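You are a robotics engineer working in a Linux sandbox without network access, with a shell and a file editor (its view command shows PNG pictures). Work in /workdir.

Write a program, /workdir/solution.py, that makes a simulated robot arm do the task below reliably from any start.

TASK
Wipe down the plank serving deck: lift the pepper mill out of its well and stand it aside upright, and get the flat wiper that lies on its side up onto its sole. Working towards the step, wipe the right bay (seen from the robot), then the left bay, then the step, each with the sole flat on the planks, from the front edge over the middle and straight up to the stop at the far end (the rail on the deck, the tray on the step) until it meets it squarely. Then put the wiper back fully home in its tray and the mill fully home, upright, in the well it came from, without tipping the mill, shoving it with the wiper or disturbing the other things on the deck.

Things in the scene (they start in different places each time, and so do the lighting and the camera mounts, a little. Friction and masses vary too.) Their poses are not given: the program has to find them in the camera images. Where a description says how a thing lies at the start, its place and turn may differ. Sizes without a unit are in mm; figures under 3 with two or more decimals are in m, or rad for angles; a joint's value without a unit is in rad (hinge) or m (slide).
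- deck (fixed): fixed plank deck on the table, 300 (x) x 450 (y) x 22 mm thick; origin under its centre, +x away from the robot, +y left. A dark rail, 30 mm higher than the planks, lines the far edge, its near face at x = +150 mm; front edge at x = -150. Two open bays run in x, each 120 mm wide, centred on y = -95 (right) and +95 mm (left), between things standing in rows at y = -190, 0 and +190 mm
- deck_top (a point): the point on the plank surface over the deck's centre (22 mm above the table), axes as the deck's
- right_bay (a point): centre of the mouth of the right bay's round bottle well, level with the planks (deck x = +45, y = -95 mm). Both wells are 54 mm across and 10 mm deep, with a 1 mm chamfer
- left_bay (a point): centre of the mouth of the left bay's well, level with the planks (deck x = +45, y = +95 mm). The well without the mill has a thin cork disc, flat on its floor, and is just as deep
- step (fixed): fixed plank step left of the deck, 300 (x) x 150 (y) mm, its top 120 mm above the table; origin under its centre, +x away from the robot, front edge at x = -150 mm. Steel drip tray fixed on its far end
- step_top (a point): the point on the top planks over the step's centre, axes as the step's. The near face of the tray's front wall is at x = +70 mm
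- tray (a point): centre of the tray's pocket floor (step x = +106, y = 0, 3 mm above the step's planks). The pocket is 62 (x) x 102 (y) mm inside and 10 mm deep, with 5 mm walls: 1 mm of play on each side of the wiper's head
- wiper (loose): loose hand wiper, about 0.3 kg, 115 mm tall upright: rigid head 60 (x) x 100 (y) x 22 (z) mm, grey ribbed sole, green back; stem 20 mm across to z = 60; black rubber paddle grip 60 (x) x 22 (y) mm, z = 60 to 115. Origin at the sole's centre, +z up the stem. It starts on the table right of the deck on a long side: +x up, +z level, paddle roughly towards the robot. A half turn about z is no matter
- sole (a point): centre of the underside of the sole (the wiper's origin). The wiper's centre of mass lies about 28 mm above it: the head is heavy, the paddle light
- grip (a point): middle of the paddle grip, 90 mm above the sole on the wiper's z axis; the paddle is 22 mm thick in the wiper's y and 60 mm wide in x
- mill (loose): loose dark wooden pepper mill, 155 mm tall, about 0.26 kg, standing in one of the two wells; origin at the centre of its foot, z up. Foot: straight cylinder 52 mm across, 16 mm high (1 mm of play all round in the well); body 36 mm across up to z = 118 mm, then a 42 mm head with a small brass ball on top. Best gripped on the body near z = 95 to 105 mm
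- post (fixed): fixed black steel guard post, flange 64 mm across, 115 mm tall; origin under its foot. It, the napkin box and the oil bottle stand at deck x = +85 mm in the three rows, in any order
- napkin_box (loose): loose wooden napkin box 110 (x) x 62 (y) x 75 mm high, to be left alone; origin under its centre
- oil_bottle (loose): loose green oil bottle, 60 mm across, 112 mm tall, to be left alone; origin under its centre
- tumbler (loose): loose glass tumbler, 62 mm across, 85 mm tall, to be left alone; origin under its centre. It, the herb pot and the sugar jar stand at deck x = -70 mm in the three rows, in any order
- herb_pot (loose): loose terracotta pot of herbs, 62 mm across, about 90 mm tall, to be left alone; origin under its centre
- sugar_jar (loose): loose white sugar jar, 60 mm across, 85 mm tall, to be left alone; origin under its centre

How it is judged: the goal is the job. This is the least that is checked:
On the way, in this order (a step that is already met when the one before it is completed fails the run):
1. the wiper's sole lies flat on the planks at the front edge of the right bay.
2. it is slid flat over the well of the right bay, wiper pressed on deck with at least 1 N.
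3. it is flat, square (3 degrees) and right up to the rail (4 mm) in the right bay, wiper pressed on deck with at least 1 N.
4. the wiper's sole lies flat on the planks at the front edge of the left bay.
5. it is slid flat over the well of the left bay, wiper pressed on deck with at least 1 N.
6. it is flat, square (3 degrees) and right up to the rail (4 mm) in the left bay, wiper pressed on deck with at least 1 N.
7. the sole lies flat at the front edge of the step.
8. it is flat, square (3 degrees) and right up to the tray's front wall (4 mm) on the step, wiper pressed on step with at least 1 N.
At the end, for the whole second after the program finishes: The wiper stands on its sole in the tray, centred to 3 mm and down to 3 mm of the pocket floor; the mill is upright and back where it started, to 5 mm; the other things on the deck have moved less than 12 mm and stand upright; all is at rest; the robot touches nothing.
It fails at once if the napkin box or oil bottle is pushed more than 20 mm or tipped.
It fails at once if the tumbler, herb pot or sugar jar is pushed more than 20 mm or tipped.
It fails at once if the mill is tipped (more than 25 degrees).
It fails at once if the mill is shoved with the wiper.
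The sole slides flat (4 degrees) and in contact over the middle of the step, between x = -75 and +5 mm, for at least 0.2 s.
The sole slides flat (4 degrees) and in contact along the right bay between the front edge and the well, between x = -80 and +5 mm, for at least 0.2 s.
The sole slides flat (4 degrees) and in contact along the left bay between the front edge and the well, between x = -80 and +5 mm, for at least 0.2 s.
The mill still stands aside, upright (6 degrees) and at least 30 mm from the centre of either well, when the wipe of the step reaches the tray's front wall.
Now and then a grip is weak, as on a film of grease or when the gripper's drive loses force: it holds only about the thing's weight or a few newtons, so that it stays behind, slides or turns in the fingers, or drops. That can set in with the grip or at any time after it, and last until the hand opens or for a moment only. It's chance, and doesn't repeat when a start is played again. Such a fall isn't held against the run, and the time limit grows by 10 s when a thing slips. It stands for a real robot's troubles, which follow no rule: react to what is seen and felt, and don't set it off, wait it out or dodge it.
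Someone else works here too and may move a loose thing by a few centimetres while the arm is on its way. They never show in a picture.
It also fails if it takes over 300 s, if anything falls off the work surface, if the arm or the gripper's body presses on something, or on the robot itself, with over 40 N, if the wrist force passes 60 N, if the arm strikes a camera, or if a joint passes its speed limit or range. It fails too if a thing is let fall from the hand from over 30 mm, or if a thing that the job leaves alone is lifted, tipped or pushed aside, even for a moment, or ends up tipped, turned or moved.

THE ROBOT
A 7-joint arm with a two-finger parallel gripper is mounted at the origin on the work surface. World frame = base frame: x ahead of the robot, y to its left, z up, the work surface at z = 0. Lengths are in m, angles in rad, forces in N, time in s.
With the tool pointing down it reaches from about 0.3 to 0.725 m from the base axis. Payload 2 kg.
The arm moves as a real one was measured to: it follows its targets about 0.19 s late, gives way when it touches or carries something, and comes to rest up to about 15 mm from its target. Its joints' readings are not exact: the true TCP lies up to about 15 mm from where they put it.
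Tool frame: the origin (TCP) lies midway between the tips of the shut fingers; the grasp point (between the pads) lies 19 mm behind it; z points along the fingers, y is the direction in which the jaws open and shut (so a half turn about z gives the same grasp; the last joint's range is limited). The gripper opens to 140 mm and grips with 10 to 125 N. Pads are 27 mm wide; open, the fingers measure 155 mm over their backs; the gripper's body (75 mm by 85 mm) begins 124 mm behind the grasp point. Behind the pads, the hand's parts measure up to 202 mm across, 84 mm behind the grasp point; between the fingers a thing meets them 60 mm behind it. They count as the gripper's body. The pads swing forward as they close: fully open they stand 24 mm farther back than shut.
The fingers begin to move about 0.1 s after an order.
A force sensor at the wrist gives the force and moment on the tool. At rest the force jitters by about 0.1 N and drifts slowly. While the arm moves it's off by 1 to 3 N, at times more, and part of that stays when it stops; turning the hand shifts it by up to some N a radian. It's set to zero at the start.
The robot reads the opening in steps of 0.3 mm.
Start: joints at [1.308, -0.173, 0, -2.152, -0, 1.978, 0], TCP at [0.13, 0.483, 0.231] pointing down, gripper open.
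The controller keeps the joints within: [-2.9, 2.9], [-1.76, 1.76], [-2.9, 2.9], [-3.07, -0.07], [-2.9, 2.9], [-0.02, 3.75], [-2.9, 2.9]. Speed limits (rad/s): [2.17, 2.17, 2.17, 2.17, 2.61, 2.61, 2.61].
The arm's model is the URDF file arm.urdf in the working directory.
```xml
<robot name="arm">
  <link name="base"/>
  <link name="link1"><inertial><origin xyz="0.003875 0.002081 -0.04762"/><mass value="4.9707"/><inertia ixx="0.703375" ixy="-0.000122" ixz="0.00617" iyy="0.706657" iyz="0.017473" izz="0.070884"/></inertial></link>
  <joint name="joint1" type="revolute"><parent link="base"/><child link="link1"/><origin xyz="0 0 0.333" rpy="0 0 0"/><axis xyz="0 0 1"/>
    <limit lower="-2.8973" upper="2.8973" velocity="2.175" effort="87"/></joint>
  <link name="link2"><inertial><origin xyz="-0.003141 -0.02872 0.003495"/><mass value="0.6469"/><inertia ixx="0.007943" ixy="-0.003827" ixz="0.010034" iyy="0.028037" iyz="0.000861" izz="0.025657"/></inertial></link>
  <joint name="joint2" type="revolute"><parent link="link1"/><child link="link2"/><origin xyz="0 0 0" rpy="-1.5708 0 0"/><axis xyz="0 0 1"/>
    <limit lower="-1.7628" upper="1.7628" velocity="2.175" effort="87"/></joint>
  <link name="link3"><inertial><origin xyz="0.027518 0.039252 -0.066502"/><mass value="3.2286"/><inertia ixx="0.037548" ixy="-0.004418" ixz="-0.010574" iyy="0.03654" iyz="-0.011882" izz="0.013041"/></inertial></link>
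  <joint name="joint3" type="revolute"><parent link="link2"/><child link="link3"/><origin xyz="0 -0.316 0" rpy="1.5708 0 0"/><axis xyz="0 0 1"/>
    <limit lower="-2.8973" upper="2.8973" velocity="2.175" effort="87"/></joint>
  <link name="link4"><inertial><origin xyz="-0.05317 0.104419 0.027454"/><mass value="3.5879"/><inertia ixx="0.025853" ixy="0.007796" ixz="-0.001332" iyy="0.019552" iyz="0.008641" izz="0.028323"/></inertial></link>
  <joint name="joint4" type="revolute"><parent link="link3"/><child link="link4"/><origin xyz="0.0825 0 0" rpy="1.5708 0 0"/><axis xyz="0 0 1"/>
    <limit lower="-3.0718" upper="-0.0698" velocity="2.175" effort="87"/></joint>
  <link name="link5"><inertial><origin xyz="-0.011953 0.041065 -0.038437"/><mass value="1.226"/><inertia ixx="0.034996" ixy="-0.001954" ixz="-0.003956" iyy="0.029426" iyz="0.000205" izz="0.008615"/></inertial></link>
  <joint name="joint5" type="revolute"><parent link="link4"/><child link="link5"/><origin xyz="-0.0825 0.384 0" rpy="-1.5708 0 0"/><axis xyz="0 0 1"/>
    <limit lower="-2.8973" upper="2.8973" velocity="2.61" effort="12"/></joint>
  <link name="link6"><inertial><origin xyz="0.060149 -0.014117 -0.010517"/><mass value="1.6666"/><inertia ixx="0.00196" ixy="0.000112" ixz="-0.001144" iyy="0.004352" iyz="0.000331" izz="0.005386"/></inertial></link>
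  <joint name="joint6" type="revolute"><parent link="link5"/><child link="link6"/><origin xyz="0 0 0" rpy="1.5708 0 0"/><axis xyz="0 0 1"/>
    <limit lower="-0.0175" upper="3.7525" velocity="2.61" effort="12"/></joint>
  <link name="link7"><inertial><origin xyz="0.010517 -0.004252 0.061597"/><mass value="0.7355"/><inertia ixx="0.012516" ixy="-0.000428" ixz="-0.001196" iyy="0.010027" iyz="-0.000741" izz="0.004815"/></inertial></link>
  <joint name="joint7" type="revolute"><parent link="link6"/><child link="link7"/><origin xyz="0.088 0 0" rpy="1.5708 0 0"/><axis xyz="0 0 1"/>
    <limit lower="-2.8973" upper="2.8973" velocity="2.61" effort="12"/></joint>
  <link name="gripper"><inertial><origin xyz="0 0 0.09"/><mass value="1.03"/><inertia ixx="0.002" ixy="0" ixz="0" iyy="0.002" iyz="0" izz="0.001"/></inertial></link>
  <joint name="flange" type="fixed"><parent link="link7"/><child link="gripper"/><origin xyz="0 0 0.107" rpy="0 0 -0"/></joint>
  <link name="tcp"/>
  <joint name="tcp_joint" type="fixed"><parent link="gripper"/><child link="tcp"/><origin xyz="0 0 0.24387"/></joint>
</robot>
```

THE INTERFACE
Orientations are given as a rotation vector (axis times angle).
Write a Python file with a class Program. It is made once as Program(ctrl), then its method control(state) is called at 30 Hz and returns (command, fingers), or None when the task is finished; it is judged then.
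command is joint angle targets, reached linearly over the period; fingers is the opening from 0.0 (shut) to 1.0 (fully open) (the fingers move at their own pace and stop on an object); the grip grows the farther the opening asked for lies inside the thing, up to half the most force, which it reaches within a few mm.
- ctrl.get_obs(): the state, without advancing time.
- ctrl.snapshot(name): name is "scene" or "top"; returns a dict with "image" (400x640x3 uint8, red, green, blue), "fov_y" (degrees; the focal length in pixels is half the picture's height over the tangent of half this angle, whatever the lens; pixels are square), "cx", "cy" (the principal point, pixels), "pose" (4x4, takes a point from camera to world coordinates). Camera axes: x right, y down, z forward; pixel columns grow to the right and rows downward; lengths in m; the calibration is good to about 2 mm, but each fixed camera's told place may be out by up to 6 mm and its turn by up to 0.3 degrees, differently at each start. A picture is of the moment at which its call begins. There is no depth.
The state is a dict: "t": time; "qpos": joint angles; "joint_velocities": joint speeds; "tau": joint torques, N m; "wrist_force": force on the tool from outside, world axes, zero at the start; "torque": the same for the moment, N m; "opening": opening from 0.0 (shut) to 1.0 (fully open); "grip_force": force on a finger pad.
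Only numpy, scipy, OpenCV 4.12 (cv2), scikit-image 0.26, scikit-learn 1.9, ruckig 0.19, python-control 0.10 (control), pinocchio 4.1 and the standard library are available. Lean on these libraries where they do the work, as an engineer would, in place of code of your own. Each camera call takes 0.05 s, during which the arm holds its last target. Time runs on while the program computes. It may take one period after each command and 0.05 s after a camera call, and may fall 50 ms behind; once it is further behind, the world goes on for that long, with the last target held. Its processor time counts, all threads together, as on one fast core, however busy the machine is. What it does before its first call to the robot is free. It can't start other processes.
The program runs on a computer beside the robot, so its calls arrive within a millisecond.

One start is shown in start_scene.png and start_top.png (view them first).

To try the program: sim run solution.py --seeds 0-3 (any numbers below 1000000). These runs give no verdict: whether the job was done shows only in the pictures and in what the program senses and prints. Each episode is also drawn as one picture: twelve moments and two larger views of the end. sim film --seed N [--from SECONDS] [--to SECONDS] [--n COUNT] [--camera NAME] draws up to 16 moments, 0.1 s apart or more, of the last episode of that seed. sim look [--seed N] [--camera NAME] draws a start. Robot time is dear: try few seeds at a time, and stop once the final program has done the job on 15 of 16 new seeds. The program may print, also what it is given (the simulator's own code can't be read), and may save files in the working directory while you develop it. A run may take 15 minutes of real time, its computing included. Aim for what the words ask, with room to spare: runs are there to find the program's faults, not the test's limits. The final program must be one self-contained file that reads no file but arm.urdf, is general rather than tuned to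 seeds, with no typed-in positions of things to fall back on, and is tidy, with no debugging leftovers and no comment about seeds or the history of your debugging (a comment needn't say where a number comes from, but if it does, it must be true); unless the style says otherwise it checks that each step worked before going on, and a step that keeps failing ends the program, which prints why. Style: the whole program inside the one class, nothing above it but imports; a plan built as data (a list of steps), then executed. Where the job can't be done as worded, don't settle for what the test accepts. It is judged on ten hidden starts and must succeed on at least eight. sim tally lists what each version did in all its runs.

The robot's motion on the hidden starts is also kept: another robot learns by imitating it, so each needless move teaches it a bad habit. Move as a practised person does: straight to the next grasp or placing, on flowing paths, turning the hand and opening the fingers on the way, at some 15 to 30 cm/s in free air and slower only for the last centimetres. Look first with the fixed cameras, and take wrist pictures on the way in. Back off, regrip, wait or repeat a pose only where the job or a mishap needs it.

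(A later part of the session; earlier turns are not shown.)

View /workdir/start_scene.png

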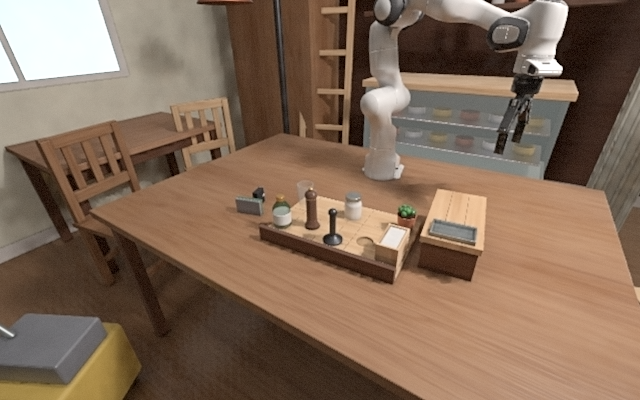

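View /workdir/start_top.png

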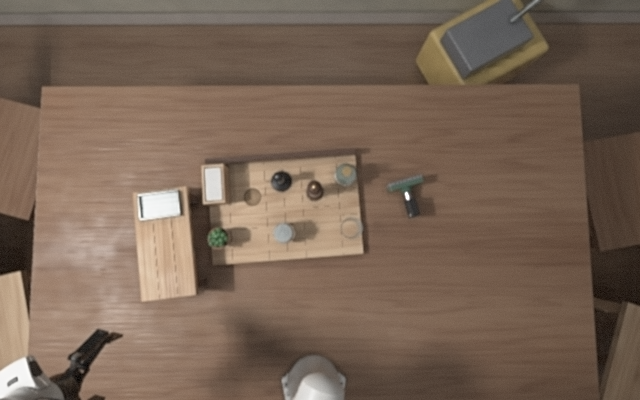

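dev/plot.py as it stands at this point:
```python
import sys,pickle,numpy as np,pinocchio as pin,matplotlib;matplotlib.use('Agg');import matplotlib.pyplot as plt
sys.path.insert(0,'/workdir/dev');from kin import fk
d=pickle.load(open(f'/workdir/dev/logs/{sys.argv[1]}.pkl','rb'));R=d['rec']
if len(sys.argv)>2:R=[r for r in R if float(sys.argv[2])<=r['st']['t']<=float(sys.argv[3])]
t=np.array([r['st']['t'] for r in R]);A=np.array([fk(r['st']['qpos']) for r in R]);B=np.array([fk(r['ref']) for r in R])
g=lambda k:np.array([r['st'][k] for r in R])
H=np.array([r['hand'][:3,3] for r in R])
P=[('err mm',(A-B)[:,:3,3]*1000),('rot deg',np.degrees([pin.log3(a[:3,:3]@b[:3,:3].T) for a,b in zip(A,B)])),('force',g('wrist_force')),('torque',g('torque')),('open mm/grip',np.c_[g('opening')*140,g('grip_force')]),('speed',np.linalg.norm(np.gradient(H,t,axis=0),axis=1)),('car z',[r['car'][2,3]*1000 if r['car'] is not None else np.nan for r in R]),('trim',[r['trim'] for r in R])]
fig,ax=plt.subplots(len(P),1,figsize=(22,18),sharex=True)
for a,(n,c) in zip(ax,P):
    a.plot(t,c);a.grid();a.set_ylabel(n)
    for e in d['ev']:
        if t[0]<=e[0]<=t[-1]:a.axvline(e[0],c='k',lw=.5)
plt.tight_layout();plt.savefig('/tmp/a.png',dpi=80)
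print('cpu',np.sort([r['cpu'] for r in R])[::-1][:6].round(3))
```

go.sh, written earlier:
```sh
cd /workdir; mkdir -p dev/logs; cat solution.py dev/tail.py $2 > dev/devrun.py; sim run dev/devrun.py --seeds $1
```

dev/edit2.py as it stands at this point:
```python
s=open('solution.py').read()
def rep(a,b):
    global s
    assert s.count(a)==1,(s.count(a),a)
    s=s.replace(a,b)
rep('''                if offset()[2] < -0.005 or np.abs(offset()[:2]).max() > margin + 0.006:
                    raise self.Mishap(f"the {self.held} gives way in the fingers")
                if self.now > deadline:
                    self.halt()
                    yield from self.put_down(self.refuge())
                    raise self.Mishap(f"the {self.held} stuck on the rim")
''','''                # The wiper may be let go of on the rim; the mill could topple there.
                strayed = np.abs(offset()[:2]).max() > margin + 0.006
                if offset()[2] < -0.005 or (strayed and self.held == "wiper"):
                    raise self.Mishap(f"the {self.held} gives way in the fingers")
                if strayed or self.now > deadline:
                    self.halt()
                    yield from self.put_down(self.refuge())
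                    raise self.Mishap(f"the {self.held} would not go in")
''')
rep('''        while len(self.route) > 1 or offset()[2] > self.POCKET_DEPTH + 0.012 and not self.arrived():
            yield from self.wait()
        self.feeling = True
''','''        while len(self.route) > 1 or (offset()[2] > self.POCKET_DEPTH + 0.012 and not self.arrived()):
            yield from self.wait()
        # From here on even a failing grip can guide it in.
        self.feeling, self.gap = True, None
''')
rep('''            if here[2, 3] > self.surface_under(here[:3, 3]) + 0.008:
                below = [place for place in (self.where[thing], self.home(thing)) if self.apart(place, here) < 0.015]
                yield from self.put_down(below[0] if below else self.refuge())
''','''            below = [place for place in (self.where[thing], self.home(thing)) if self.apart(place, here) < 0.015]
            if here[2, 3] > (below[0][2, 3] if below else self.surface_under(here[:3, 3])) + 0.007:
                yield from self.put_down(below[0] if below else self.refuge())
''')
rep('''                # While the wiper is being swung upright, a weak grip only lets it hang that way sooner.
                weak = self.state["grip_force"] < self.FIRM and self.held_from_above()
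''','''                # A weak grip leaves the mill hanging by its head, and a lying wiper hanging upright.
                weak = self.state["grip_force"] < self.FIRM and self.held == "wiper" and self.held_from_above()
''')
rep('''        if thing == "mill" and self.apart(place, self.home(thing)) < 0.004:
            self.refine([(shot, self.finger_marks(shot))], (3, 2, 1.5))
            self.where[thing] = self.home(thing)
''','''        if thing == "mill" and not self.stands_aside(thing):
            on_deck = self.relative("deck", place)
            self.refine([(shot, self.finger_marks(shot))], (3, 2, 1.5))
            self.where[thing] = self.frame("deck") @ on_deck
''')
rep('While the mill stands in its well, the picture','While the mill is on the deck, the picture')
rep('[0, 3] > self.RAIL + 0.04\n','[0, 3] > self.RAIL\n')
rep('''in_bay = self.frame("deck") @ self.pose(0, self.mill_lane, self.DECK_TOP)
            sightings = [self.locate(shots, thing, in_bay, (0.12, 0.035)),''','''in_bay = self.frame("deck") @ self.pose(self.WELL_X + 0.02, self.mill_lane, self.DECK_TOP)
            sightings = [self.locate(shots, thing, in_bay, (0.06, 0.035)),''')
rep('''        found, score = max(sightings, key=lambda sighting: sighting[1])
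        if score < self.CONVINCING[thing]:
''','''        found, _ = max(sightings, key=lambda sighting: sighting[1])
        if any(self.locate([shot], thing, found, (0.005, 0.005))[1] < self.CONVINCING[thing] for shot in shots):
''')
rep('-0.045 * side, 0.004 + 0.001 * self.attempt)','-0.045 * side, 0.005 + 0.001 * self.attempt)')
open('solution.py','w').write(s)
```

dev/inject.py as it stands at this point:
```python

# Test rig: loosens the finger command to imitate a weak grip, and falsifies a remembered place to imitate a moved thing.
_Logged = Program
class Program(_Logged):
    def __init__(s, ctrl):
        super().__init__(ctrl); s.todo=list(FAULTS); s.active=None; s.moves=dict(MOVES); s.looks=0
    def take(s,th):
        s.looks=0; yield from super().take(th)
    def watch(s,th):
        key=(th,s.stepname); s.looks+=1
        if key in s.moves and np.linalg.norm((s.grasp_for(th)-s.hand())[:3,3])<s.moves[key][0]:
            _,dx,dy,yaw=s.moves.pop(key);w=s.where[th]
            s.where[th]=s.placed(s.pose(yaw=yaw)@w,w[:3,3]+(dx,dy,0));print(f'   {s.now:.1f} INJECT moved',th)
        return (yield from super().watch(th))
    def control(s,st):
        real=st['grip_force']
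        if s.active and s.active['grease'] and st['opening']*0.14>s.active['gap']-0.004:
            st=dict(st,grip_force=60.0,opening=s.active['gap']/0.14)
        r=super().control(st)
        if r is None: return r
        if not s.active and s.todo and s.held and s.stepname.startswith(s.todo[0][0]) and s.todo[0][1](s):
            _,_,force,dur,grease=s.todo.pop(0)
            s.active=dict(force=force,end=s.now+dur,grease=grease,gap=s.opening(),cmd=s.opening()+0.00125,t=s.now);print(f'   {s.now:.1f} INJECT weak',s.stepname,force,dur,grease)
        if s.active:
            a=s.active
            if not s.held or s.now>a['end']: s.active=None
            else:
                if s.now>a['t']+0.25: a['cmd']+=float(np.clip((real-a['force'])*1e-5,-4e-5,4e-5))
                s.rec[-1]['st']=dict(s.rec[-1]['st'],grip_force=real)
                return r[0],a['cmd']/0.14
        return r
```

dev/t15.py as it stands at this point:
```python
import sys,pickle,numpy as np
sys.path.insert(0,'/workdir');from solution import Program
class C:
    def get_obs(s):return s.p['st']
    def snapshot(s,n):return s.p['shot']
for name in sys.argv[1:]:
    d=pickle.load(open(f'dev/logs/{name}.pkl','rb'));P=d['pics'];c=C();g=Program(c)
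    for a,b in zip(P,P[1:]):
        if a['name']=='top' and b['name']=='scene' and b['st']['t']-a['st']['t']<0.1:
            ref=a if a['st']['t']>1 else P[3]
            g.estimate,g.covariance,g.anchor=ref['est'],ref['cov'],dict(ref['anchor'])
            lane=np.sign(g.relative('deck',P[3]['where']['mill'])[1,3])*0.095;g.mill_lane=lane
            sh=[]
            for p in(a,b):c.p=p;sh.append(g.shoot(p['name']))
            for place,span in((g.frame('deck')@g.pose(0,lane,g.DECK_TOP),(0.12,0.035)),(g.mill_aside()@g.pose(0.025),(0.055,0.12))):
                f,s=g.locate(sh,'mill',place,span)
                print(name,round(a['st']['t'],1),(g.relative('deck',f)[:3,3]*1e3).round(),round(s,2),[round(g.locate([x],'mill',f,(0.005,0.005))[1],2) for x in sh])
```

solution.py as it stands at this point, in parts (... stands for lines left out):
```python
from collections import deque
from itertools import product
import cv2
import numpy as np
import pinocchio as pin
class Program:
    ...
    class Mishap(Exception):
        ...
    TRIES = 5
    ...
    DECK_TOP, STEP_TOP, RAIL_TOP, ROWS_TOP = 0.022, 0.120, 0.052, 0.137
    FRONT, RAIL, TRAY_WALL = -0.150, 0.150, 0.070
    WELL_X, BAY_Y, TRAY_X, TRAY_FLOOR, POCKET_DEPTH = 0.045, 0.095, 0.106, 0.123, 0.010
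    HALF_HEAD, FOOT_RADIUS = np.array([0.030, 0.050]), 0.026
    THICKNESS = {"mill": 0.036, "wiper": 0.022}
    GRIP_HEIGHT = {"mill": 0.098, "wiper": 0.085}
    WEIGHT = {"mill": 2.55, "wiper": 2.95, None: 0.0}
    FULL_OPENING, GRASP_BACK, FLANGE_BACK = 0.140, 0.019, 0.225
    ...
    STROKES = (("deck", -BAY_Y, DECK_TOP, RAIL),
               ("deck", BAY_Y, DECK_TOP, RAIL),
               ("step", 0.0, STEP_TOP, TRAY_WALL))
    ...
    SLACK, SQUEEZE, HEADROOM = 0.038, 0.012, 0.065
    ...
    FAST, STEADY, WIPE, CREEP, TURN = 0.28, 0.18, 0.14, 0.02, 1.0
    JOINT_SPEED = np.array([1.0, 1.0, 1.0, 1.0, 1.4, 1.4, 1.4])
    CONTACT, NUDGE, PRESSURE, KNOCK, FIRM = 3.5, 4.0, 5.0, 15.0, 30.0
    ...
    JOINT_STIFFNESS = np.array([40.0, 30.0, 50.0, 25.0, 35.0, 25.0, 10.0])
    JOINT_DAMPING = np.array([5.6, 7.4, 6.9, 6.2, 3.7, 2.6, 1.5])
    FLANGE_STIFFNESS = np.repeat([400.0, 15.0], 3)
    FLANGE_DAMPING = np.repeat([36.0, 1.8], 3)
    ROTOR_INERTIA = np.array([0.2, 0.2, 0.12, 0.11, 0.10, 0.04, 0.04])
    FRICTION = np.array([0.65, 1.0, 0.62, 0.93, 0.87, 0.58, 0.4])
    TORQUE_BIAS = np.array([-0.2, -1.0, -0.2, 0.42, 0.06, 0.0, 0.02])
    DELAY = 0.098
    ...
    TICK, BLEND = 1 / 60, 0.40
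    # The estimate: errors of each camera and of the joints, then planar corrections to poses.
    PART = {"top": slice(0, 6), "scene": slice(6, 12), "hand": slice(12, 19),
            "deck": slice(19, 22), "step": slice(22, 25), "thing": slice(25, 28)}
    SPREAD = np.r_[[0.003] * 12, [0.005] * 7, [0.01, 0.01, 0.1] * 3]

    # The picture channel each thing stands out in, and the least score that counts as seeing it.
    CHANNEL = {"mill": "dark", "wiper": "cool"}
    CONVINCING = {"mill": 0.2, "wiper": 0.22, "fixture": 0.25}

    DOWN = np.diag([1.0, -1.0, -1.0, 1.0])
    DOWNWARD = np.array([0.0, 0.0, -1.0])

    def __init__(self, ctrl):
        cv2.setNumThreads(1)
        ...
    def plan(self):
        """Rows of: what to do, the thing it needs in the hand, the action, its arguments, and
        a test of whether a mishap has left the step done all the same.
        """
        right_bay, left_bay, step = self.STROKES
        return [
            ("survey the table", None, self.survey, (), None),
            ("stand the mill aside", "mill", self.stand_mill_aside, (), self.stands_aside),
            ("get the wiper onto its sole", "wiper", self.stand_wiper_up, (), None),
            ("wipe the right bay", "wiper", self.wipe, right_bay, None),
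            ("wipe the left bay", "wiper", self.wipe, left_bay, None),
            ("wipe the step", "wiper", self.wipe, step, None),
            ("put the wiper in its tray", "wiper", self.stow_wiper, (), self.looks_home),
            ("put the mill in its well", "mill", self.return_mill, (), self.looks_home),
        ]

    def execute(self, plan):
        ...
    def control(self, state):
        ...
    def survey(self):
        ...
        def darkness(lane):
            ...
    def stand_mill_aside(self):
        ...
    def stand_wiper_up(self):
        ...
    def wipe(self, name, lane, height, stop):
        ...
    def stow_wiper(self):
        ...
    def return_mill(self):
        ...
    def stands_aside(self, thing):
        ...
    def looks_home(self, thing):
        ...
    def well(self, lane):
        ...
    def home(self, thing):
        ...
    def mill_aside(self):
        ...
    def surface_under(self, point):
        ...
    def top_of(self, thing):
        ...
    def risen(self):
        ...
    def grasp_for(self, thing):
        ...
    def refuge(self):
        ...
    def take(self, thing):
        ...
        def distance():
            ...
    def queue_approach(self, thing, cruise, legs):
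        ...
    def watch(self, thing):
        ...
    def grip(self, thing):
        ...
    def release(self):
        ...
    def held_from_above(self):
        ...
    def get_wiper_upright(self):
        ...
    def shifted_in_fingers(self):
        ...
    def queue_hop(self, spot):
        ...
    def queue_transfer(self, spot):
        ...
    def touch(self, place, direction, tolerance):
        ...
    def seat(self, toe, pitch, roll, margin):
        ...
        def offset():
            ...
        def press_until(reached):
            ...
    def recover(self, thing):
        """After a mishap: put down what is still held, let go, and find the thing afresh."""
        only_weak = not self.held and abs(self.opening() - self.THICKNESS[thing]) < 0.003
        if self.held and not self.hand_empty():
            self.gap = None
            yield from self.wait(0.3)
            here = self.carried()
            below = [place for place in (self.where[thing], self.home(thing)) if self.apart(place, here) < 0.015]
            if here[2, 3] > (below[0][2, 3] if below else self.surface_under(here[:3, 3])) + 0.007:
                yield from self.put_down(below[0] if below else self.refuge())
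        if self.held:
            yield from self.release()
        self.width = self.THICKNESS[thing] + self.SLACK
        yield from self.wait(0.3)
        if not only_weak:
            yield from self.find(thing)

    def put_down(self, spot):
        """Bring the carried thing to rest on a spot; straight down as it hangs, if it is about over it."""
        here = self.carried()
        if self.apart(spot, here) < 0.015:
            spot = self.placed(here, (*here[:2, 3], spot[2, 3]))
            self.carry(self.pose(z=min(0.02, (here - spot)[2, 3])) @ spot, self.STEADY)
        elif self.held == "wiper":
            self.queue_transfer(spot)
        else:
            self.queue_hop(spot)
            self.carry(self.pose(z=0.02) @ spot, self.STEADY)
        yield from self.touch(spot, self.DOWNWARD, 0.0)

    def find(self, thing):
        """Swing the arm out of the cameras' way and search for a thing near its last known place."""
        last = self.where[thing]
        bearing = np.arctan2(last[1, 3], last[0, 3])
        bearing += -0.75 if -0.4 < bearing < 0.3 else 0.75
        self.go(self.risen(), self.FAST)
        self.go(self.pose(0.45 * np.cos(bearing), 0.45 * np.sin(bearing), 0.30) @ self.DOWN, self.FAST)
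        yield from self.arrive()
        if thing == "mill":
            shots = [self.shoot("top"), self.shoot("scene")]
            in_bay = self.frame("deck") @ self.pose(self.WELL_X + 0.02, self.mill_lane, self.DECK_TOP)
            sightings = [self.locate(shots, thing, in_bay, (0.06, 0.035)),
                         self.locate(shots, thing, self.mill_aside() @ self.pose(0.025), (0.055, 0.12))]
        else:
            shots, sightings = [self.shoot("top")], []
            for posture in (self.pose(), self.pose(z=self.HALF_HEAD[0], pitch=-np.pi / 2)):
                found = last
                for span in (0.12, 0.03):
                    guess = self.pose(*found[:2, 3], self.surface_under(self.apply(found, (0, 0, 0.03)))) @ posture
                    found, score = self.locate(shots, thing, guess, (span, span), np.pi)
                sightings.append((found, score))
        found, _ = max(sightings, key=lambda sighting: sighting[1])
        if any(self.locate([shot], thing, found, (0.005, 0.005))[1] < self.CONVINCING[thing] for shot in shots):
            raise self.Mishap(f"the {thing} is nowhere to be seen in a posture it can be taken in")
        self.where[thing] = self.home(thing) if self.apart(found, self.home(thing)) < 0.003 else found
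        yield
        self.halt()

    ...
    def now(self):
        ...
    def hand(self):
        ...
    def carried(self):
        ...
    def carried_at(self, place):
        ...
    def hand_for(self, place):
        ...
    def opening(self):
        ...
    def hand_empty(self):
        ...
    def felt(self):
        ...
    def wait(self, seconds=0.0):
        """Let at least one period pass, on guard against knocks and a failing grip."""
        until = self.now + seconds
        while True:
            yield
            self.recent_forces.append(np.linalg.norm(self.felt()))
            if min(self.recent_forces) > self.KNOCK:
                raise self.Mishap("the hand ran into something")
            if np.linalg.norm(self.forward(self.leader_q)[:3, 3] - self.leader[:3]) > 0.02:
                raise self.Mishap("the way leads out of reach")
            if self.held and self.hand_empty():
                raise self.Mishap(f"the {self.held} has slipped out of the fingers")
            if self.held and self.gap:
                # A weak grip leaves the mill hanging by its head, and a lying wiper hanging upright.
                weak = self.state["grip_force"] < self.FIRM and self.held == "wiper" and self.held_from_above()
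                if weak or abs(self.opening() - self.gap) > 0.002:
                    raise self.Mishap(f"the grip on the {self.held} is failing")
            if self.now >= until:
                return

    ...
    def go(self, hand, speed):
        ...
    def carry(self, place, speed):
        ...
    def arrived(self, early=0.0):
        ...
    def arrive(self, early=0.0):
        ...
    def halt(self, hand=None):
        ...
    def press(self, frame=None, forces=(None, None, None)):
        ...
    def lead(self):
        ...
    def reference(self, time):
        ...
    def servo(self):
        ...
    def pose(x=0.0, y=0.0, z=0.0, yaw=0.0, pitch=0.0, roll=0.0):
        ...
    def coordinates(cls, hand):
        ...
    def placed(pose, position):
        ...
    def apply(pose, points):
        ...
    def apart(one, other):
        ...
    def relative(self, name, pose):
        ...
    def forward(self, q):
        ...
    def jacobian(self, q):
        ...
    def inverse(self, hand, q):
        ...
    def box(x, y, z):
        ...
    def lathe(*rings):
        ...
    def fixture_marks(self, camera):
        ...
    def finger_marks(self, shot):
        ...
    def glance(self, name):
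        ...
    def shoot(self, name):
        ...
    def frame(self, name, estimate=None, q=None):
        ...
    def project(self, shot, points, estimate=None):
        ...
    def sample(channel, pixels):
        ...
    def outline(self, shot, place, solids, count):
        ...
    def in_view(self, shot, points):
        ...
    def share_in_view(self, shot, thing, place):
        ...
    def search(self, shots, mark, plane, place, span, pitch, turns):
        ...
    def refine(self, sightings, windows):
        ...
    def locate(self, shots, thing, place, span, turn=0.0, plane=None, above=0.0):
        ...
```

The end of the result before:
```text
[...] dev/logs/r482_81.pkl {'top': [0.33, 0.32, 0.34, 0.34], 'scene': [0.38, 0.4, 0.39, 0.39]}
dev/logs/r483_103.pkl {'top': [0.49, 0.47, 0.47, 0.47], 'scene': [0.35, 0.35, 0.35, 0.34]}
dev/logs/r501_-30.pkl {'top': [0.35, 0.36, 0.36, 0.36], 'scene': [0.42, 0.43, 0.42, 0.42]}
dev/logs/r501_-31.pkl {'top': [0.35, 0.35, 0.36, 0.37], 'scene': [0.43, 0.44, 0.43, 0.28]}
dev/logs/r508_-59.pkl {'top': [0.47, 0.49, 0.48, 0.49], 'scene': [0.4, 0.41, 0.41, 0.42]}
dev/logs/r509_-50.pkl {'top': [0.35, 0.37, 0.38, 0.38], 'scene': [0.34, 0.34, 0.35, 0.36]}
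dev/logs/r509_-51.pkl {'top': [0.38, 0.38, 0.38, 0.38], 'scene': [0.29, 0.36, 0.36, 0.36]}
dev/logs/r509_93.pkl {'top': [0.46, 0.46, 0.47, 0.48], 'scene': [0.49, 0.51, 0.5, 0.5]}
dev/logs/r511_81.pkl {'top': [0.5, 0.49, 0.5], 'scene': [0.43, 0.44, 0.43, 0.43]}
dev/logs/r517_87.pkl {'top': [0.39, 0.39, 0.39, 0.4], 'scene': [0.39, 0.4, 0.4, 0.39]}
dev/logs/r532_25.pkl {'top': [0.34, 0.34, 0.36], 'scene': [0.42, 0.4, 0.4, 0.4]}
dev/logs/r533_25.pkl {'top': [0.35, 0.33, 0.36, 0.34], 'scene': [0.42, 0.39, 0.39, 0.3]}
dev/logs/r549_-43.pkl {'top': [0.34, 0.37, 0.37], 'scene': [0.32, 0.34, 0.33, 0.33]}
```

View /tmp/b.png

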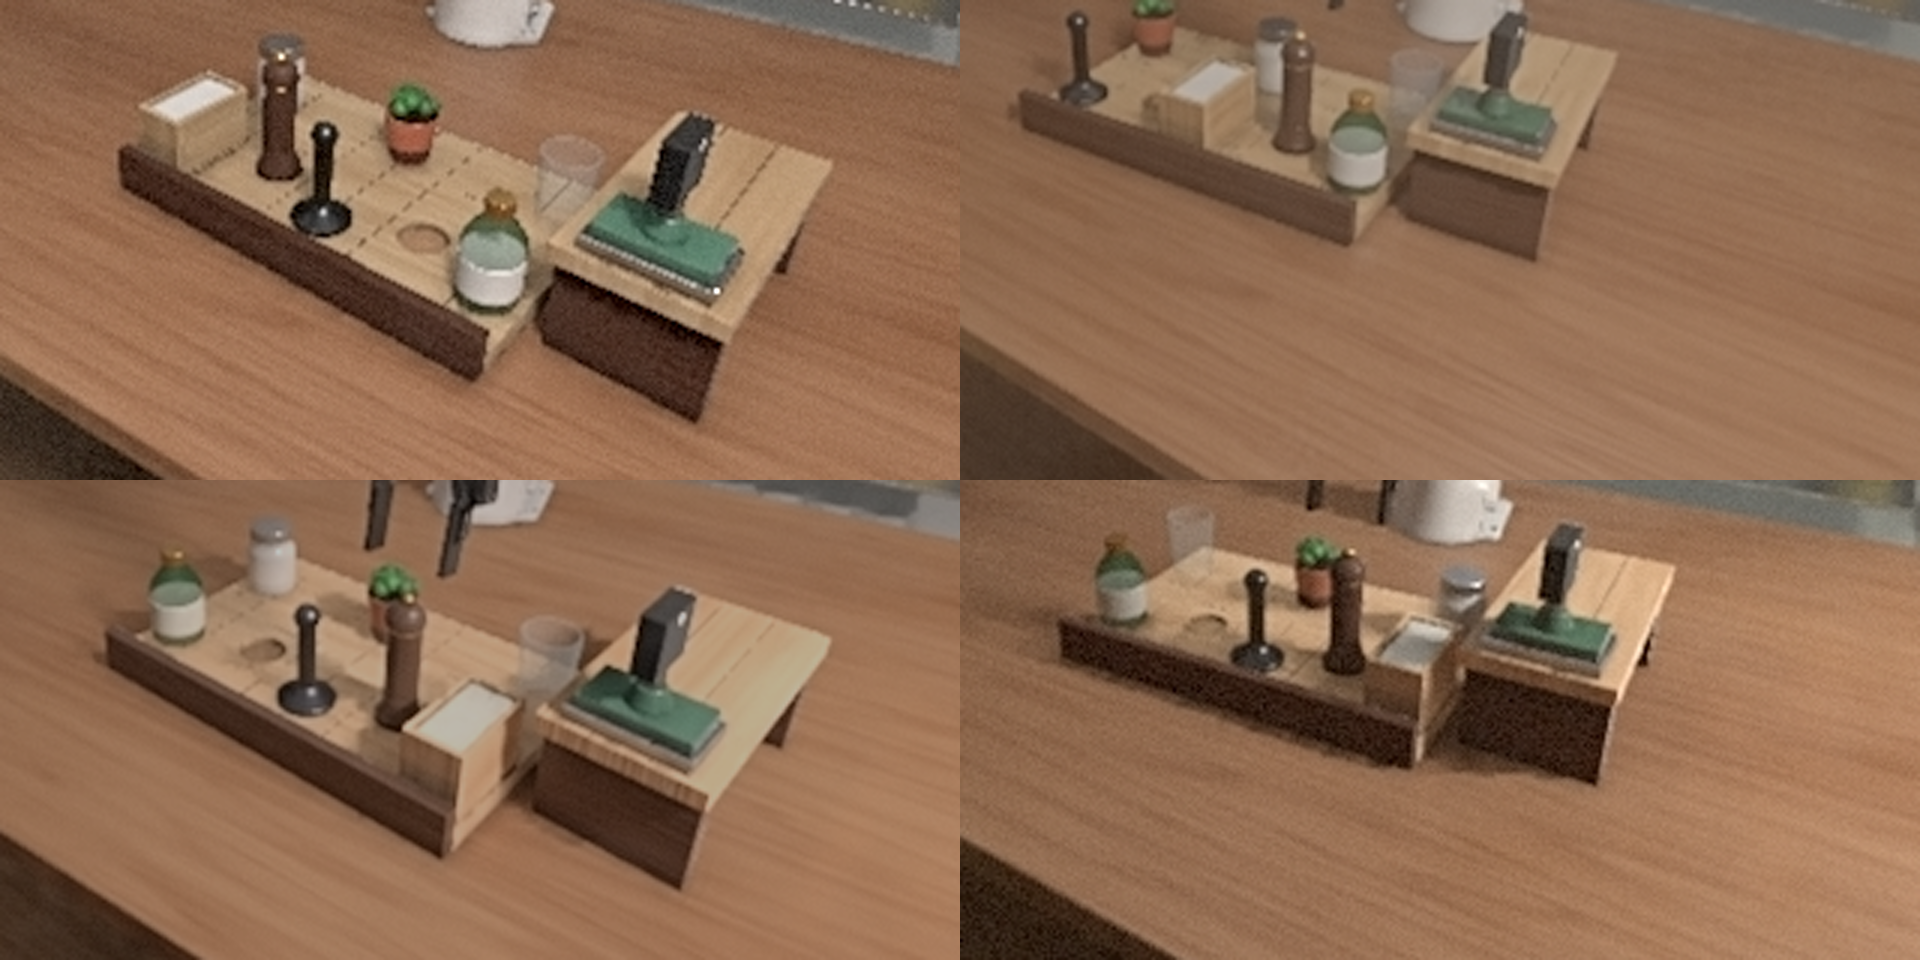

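```bash
cd /workdir && python - <<'E'
s=open('solution.py').read()
a='''        found, _ = max(sightings, key=lambda sighting: sighting[1])
        if any(self.locate([shot], thing, found, (0.005, 0.005))[1] < self.CONVINCING[thing] for shot in shots):
'''
b='''        found, score = max(sightings, key=lambda sighting: sighting[1])
        if thing == "mill":
            # From above, the head of a toppled mill looks much like a standing one.
            score = min(score, self.locate(shots[1:], thing, found, (0.005, 0.005))[1])
        if score < self.CONVINCING[thing]:
'''
assert a in s
open('solution.py','w').write(s.replace(a,b))
E
sed -i 's/cmd=s.opening()+0.00125/cmd=s.opening()+0.00105/; s/a\[.t.\]+0.25/a["t"]+0.17/' dev/inject.py && cat > dev/fc.py <<'E'
FAULTS=[('stand the mill',lambda s:s.now>s.t0+0.05,1.3,99,False),
        ('wipe the step',lambda s:s.now>s.t0+0.3,1.8,99,False),
        ('put the wiper',lambda s:s.now>s.t0+0.02,1.8,99,True),
        ('put the mill',lambda s:s.now>s.t0+1.0,1.8,99,True)]
MOVES={}
E
bash dev/go.sh 16-17 "dev/inject.py dev/fc.py"; sim tally dev/devrun.py | tail -1
```

```text
seed 16: ran (34.53 s, 0.33 s of it while the program computed)
  peaks (forces smoothed over 0.04 s; joint_speed as a share of its limit): {'wrist_N': 4.01, 'joint_speed': 0.37}
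  printed:
       4.7 INJECT weak stand the mill aside 1.3 99 False
    8.5 s, trying to stand the mill aside: the mill has slid in the fingers.
       12.3 found mill [   4. -110.   22.] up 1.0 z-axis [0. 0.] x-axis [1. 0.]
    15.3 s, trying to stand the mill aside: the fingers closed to 24 mm with 0 N.
       18.0 found mill [   5. -109.   22.] up 1.0 z-axis [0. 0.] x-axis [1. 0.]
    21.2 s, trying to stand the mill aside: the fingers closed to 24 mm with 0 N.
       24.0 found mill [   7. -104.   22.] up 1.0 z-axis [0. 0.] x-axis [1.   0.01]
    27.2 s, trying to stand the mill aside: the fingers closed to 24 mm with 0 N.
       29.9 found mill [   3. -109.   22.] up 1.0 z-axis [0. 0.] x-axis [ 1. -0.]
    33.1 s, trying to stand the mill aside: the fingers closed to 24 mm with 0 N.
    Stopped: could not stand the mill aside in 5 tries.
    r508_-59 +0.0! | min grip 0.0
seed 17: ran (33.49 s, 0.33 s of it while the program computed)
  peaks (forces smoothed over 0.04 s; joint_speed as a share of its limit): {'wrist_N': 4.62, 'joint_speed': 0.34}
  printed:
       4.1 INJECT weak stand the mill aside 1.3 99 False
    7.9 s, trying to stand the mill aside: the mill has slid in the fingers.
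       11.5 found mill [30. 91. 22.] up 1.0 z-axis [0. 0.] x-axis [ 1.   -0.01]
    14.6 s, trying to stand the mill aside: the fingers closed to 24 mm with 0 N.
       17.3 found mill [37. 65. 22.] up 1.0 z-axis [0. 0.] x-axis [ 1.   -0.01]
    20.4 s, trying to stand the mill aside: the fingers closed to 24 mm with 0 N.
       23.1 found mill [36. 64. 22.] up 1.0 z-axis [0. 0.] x-axis [1. 0.]
    26.2 s, trying to stand the mill aside: the fingers closed to 24 mm with 0 N.
       28.9 found mill [36. 64. 22.] up 1.0 z-axis [0. 0.] x-axis [ 1. -0.]
    32.1 s, trying to stand the mill aside: the fingers closed to 24 mm with 0 N.
    Stopped: could not stand the mill aside in 5 tries.
    r476_-66 +0.0! | min grip 0.0
seed 16 drawn, picture: /workdir/pics/film_47_16.png
seed 17 drawn, picture: /workdir/pics/film_47_17.png
2 run
version 9, dev/devrun.py as it stands: 2 runs, on seeds 16-17; peak wrist force 5 N, highest fall 2 mm, largest shift of a thing to be left alone 204 mm
```

```bash
cd /workdir && python dev/plot.py r476_-66 3.5 8.5; sim film --seed 17 --from 4.1 --to 5.6 --n 16; python -c "
import cv2
im=cv2.imread('pics/'+sorted(__import__('os').listdir('pics'),key=lambda f:__import__('os').path.getmtime('pics/'+f))[-1]);h,w=im.shape[0]//4,im.shape[1]//4
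import numpy as np
cv2.imwrite('/tmp/b.png',np.vstack([np.hstack([cv2.resize(im[r*h+50:r*h+165,c*w+100:c*w+215],None,fx=3.6,fy=3.6,interpolation=cv2.INTER_CUBIC) for c in range(4)]) for r in range(4)]))"
```

View /tmp/a.png

View /tmp/b.png

```text
cpu [0.001 0.001 0.001 0.001 0.001 0.001]
picture: /workdir/pics/part_5_17.png
```

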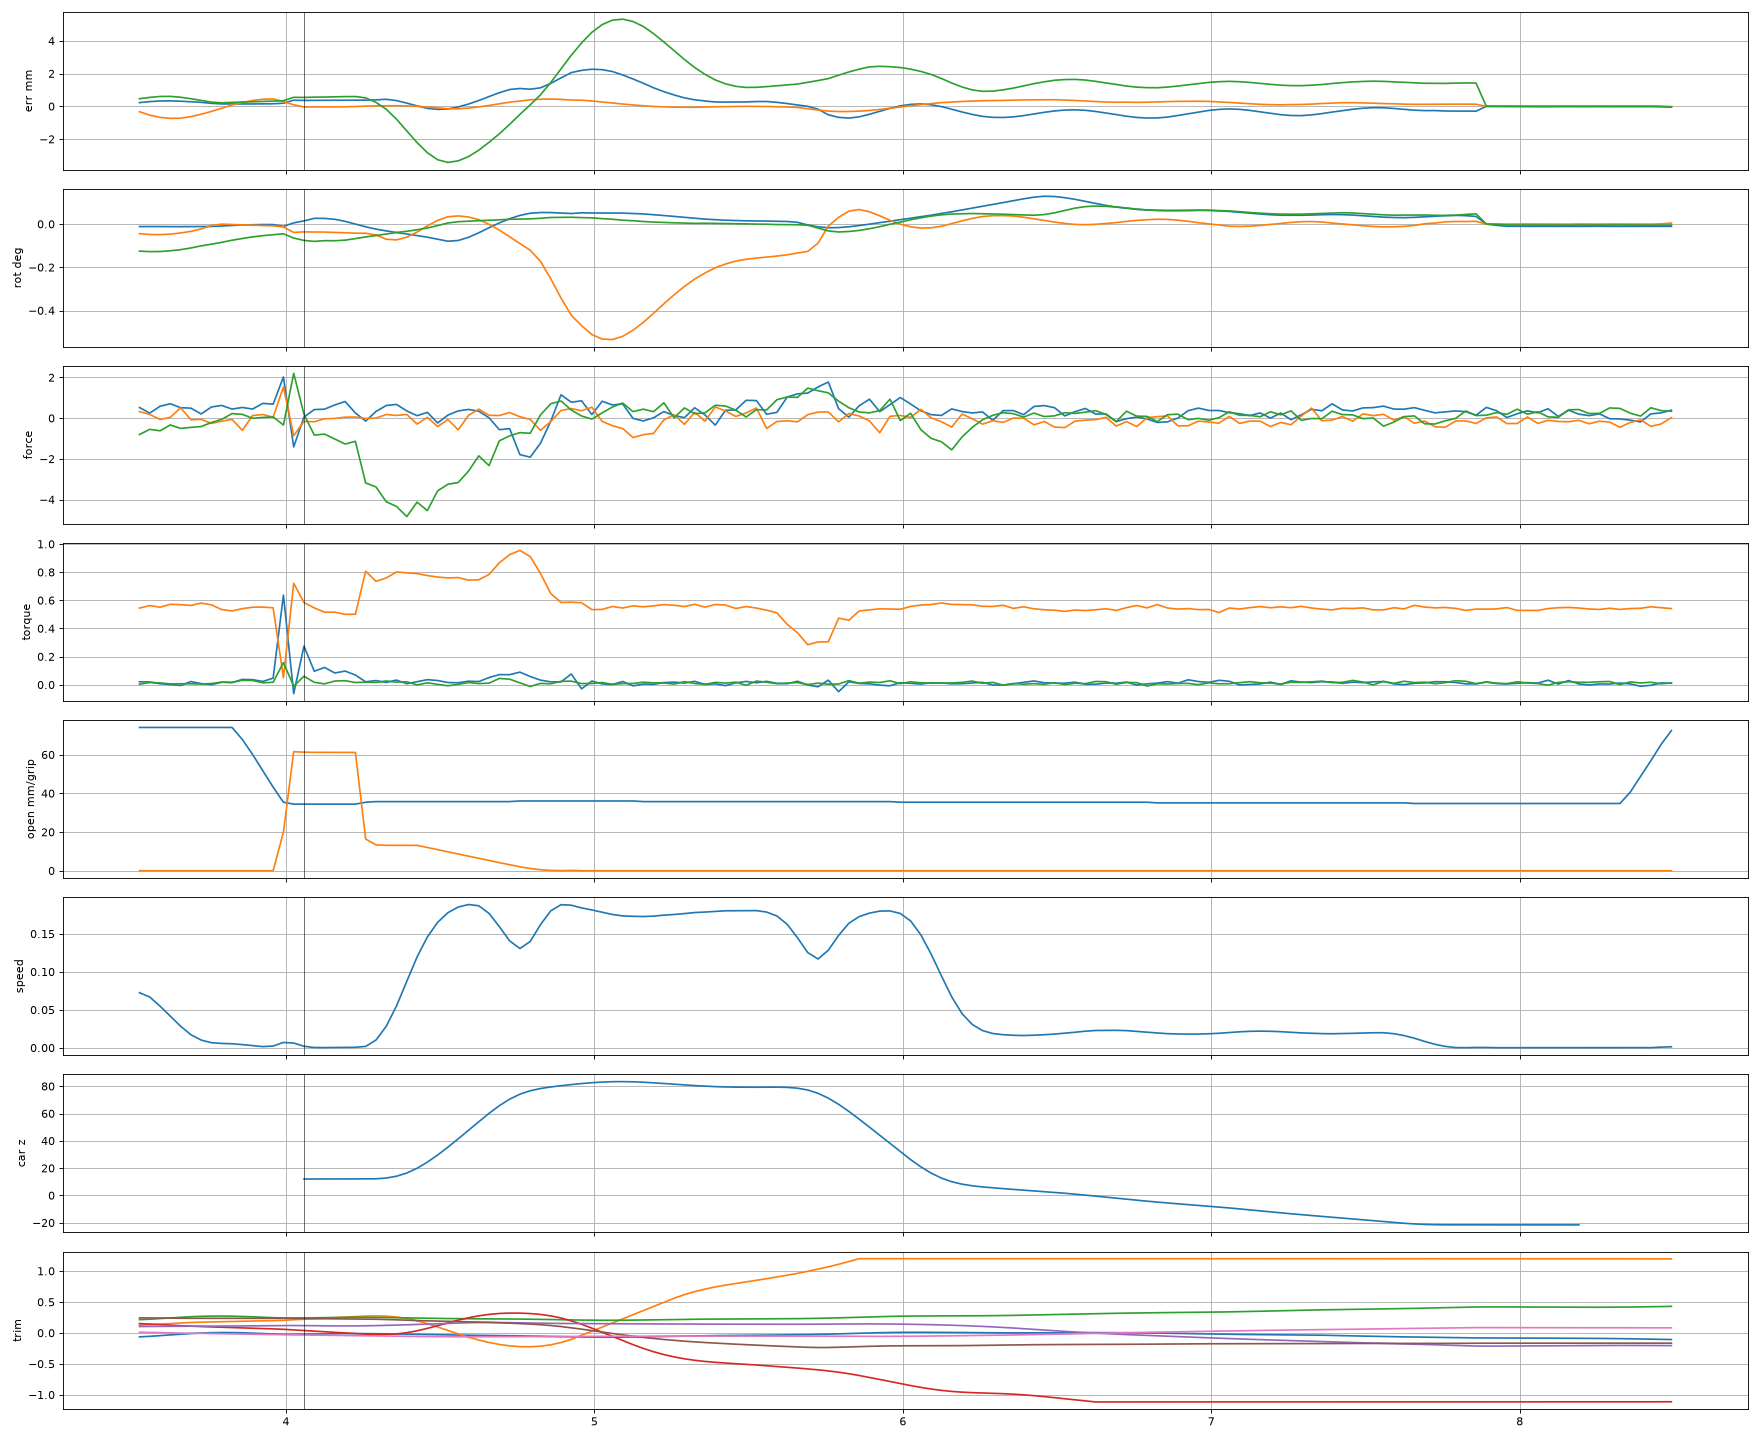

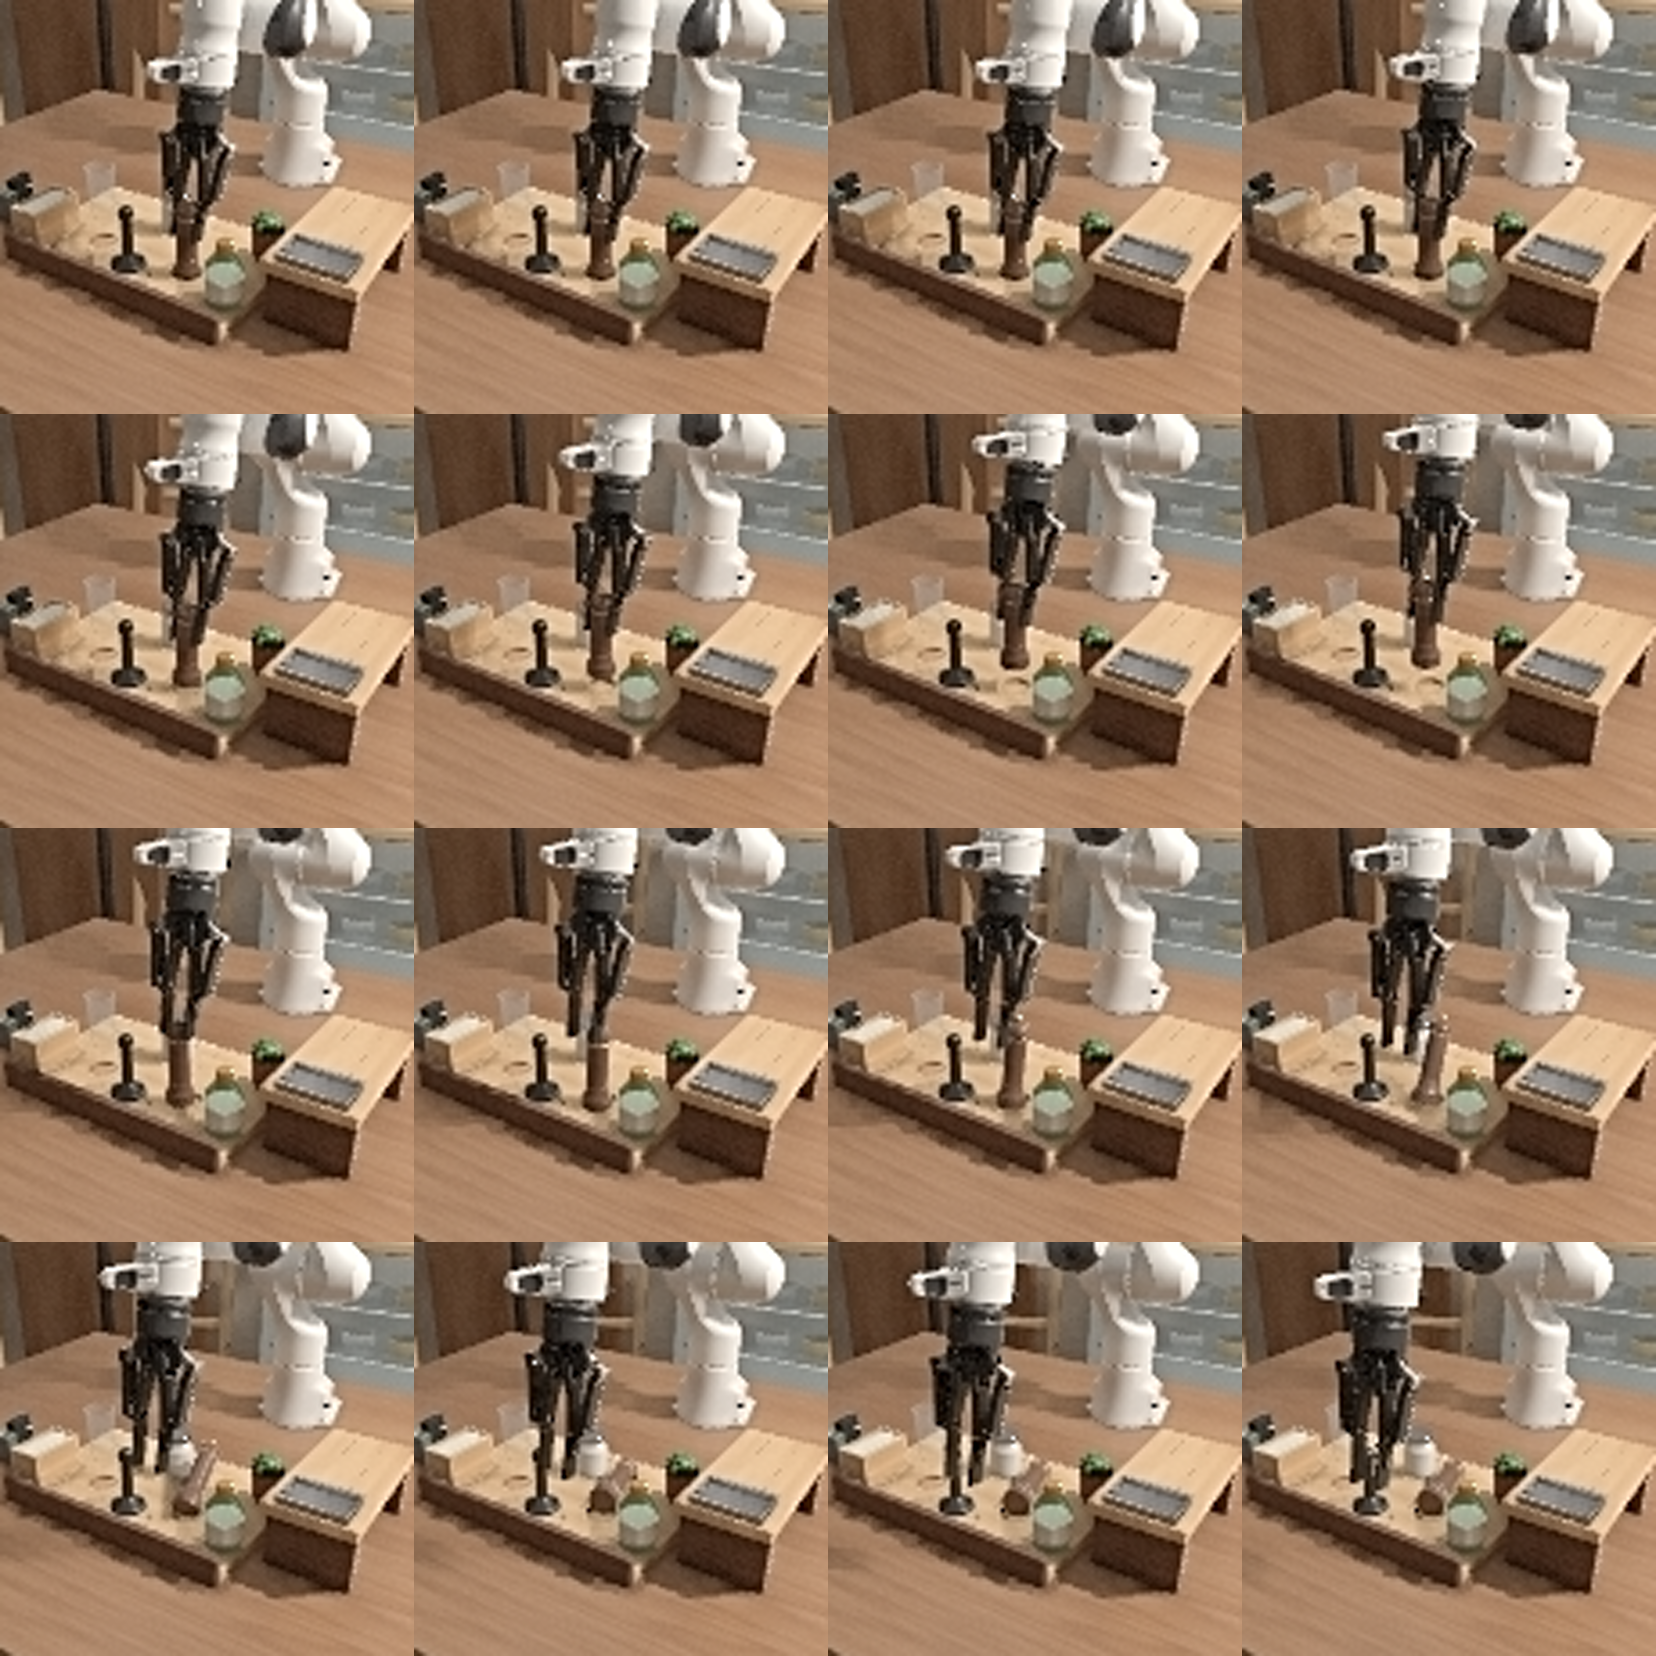

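```bash
cd /workdir && cat > dev/edit3.py <<'E'
s=open('solution.py').read()
def rep(a,b):
    global s
    assert s.count(a)==1,(s.count(a),a)
    s=s.replace(a,b)
rep('''                # A weak grip leaves the mill hanging by its head, and a lying wiper hanging upright.
                weak = self.state["grip_force"] < self.FIRM and self.held == "wiper" and self.held_from_above()
''','''                # While the wiper is being swung up, a weak grip at first only lets it hang upright sooner.
                weak = self.state["grip_force"] < self.FIRM and self.held_from_above()
''')
rep(s[s.index('            self.gap = None\n            yield from self.wait(0.3)'):s.index('        if self.held:\n            yield from self.release()')],'''            self.gap, here = None, self.carried()
            below = [place for place in (self.where[thing], self.home(thing)) if self.apart(place, here) < 0.015]
            surface = self.surface_under(here[:3, 3])
            if here[2, 3] < surface + 0.010:
                below.append(self.placed(here, (*here[:2, 3], surface)))
            yield from self.put_down(below[0] if below else self.refuge())
''')
rep('''            self.carry(self.pose(z=min(0.02, (here - spot)[2, 3])) @ spot, self.STEADY)
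''','''            self.carry(self.pose(z=np.clip((here - spot)[2, 3], 0.0, 0.010)) @ spot, self.STEADY)
''')
rep('''            self.carry(self.pose(z=0.02) @ spot, self.STEADY)
        yield from self.touch(spot, self.DOWNWARD, 0.0)
''','''            self.carry(self.pose(z=0.010) @ spot, self.STEADY)
        yield from self.arrive()
        yield from self.touch(spot, self.DOWNWARD, 0.0)
''')
rep('''        if thing == "mill":
            # From above, the head of a toppled mill looks much like a standing one.
            score = min(score, self.locate(shots[1:], thing, found, (0.005, 0.005))[1])
        if score < self.CONVINCING[thing]:
''','''        on_planks = thing == "mill" and self.surface_under(found[:3, 3]) > 0
        if score < self.CONVINCING["mill on planks" if on_planks else thing]:
''')
rep('''CONVINCING = {"mill": 0.2, "wiper"''','''CONVINCING = {"mill": 0.2, "mill on planks": 0.4, "wiper"''')
open('solution.py','w').write(s)
E
python dev/edit3.py; sed -i 's/g.pose(0,lane,g.DECK_TOP),(0.12,0.035)/g.pose(0.065,lane,g.DECK_TOP),(0.06,0.035)/' dev/t15.py; OMP_NUM_THREADS=1 python dev/t15.py r508_-59 r476_-66 | grep "22\.\]"
```

```text
r508_-59 0.0 [ 45. -92.  22.] 0.56 [np.float32(0.57), np.float32(0.58)]
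r508_-59 12.2 [   4. -110.   22.] 0.25 [np.float32(0.24), np.float32(0.32)]
r508_-59 17.9 [   5. -109.   22.] 0.25 [np.float32(0.23), np.float32(0.31)]
r508_-59 23.8 [   7. -104.   22.] 0.25 [np.float32(0.2), np.float32(0.31)]
r508_-59 29.8 [   3. -109.   22.] 0.25 [np.float32(0.25), np.float32(0.31)]
r476_-66 0.0 [44. 94. 22.] 0.64 [np.float32(0.66), np.float32(0.66)]
r476_-66 11.4 [30. 91. 22.] 0.25 [np.float32(0.19), np.float32(0.31)]
r476_-66 17.2 [37. 65. 22.] 0.25 [np.float32(0.22), np.float32(0.23)]
r476_-66 23.0 [36. 64. 22.] 0.25 [np.float32(0.22), np.float32(0.23)]
r476_-66 28.8 [36. 64. 22.] 0.25 [np.float32(0.22), np.float32(0.23)]
```

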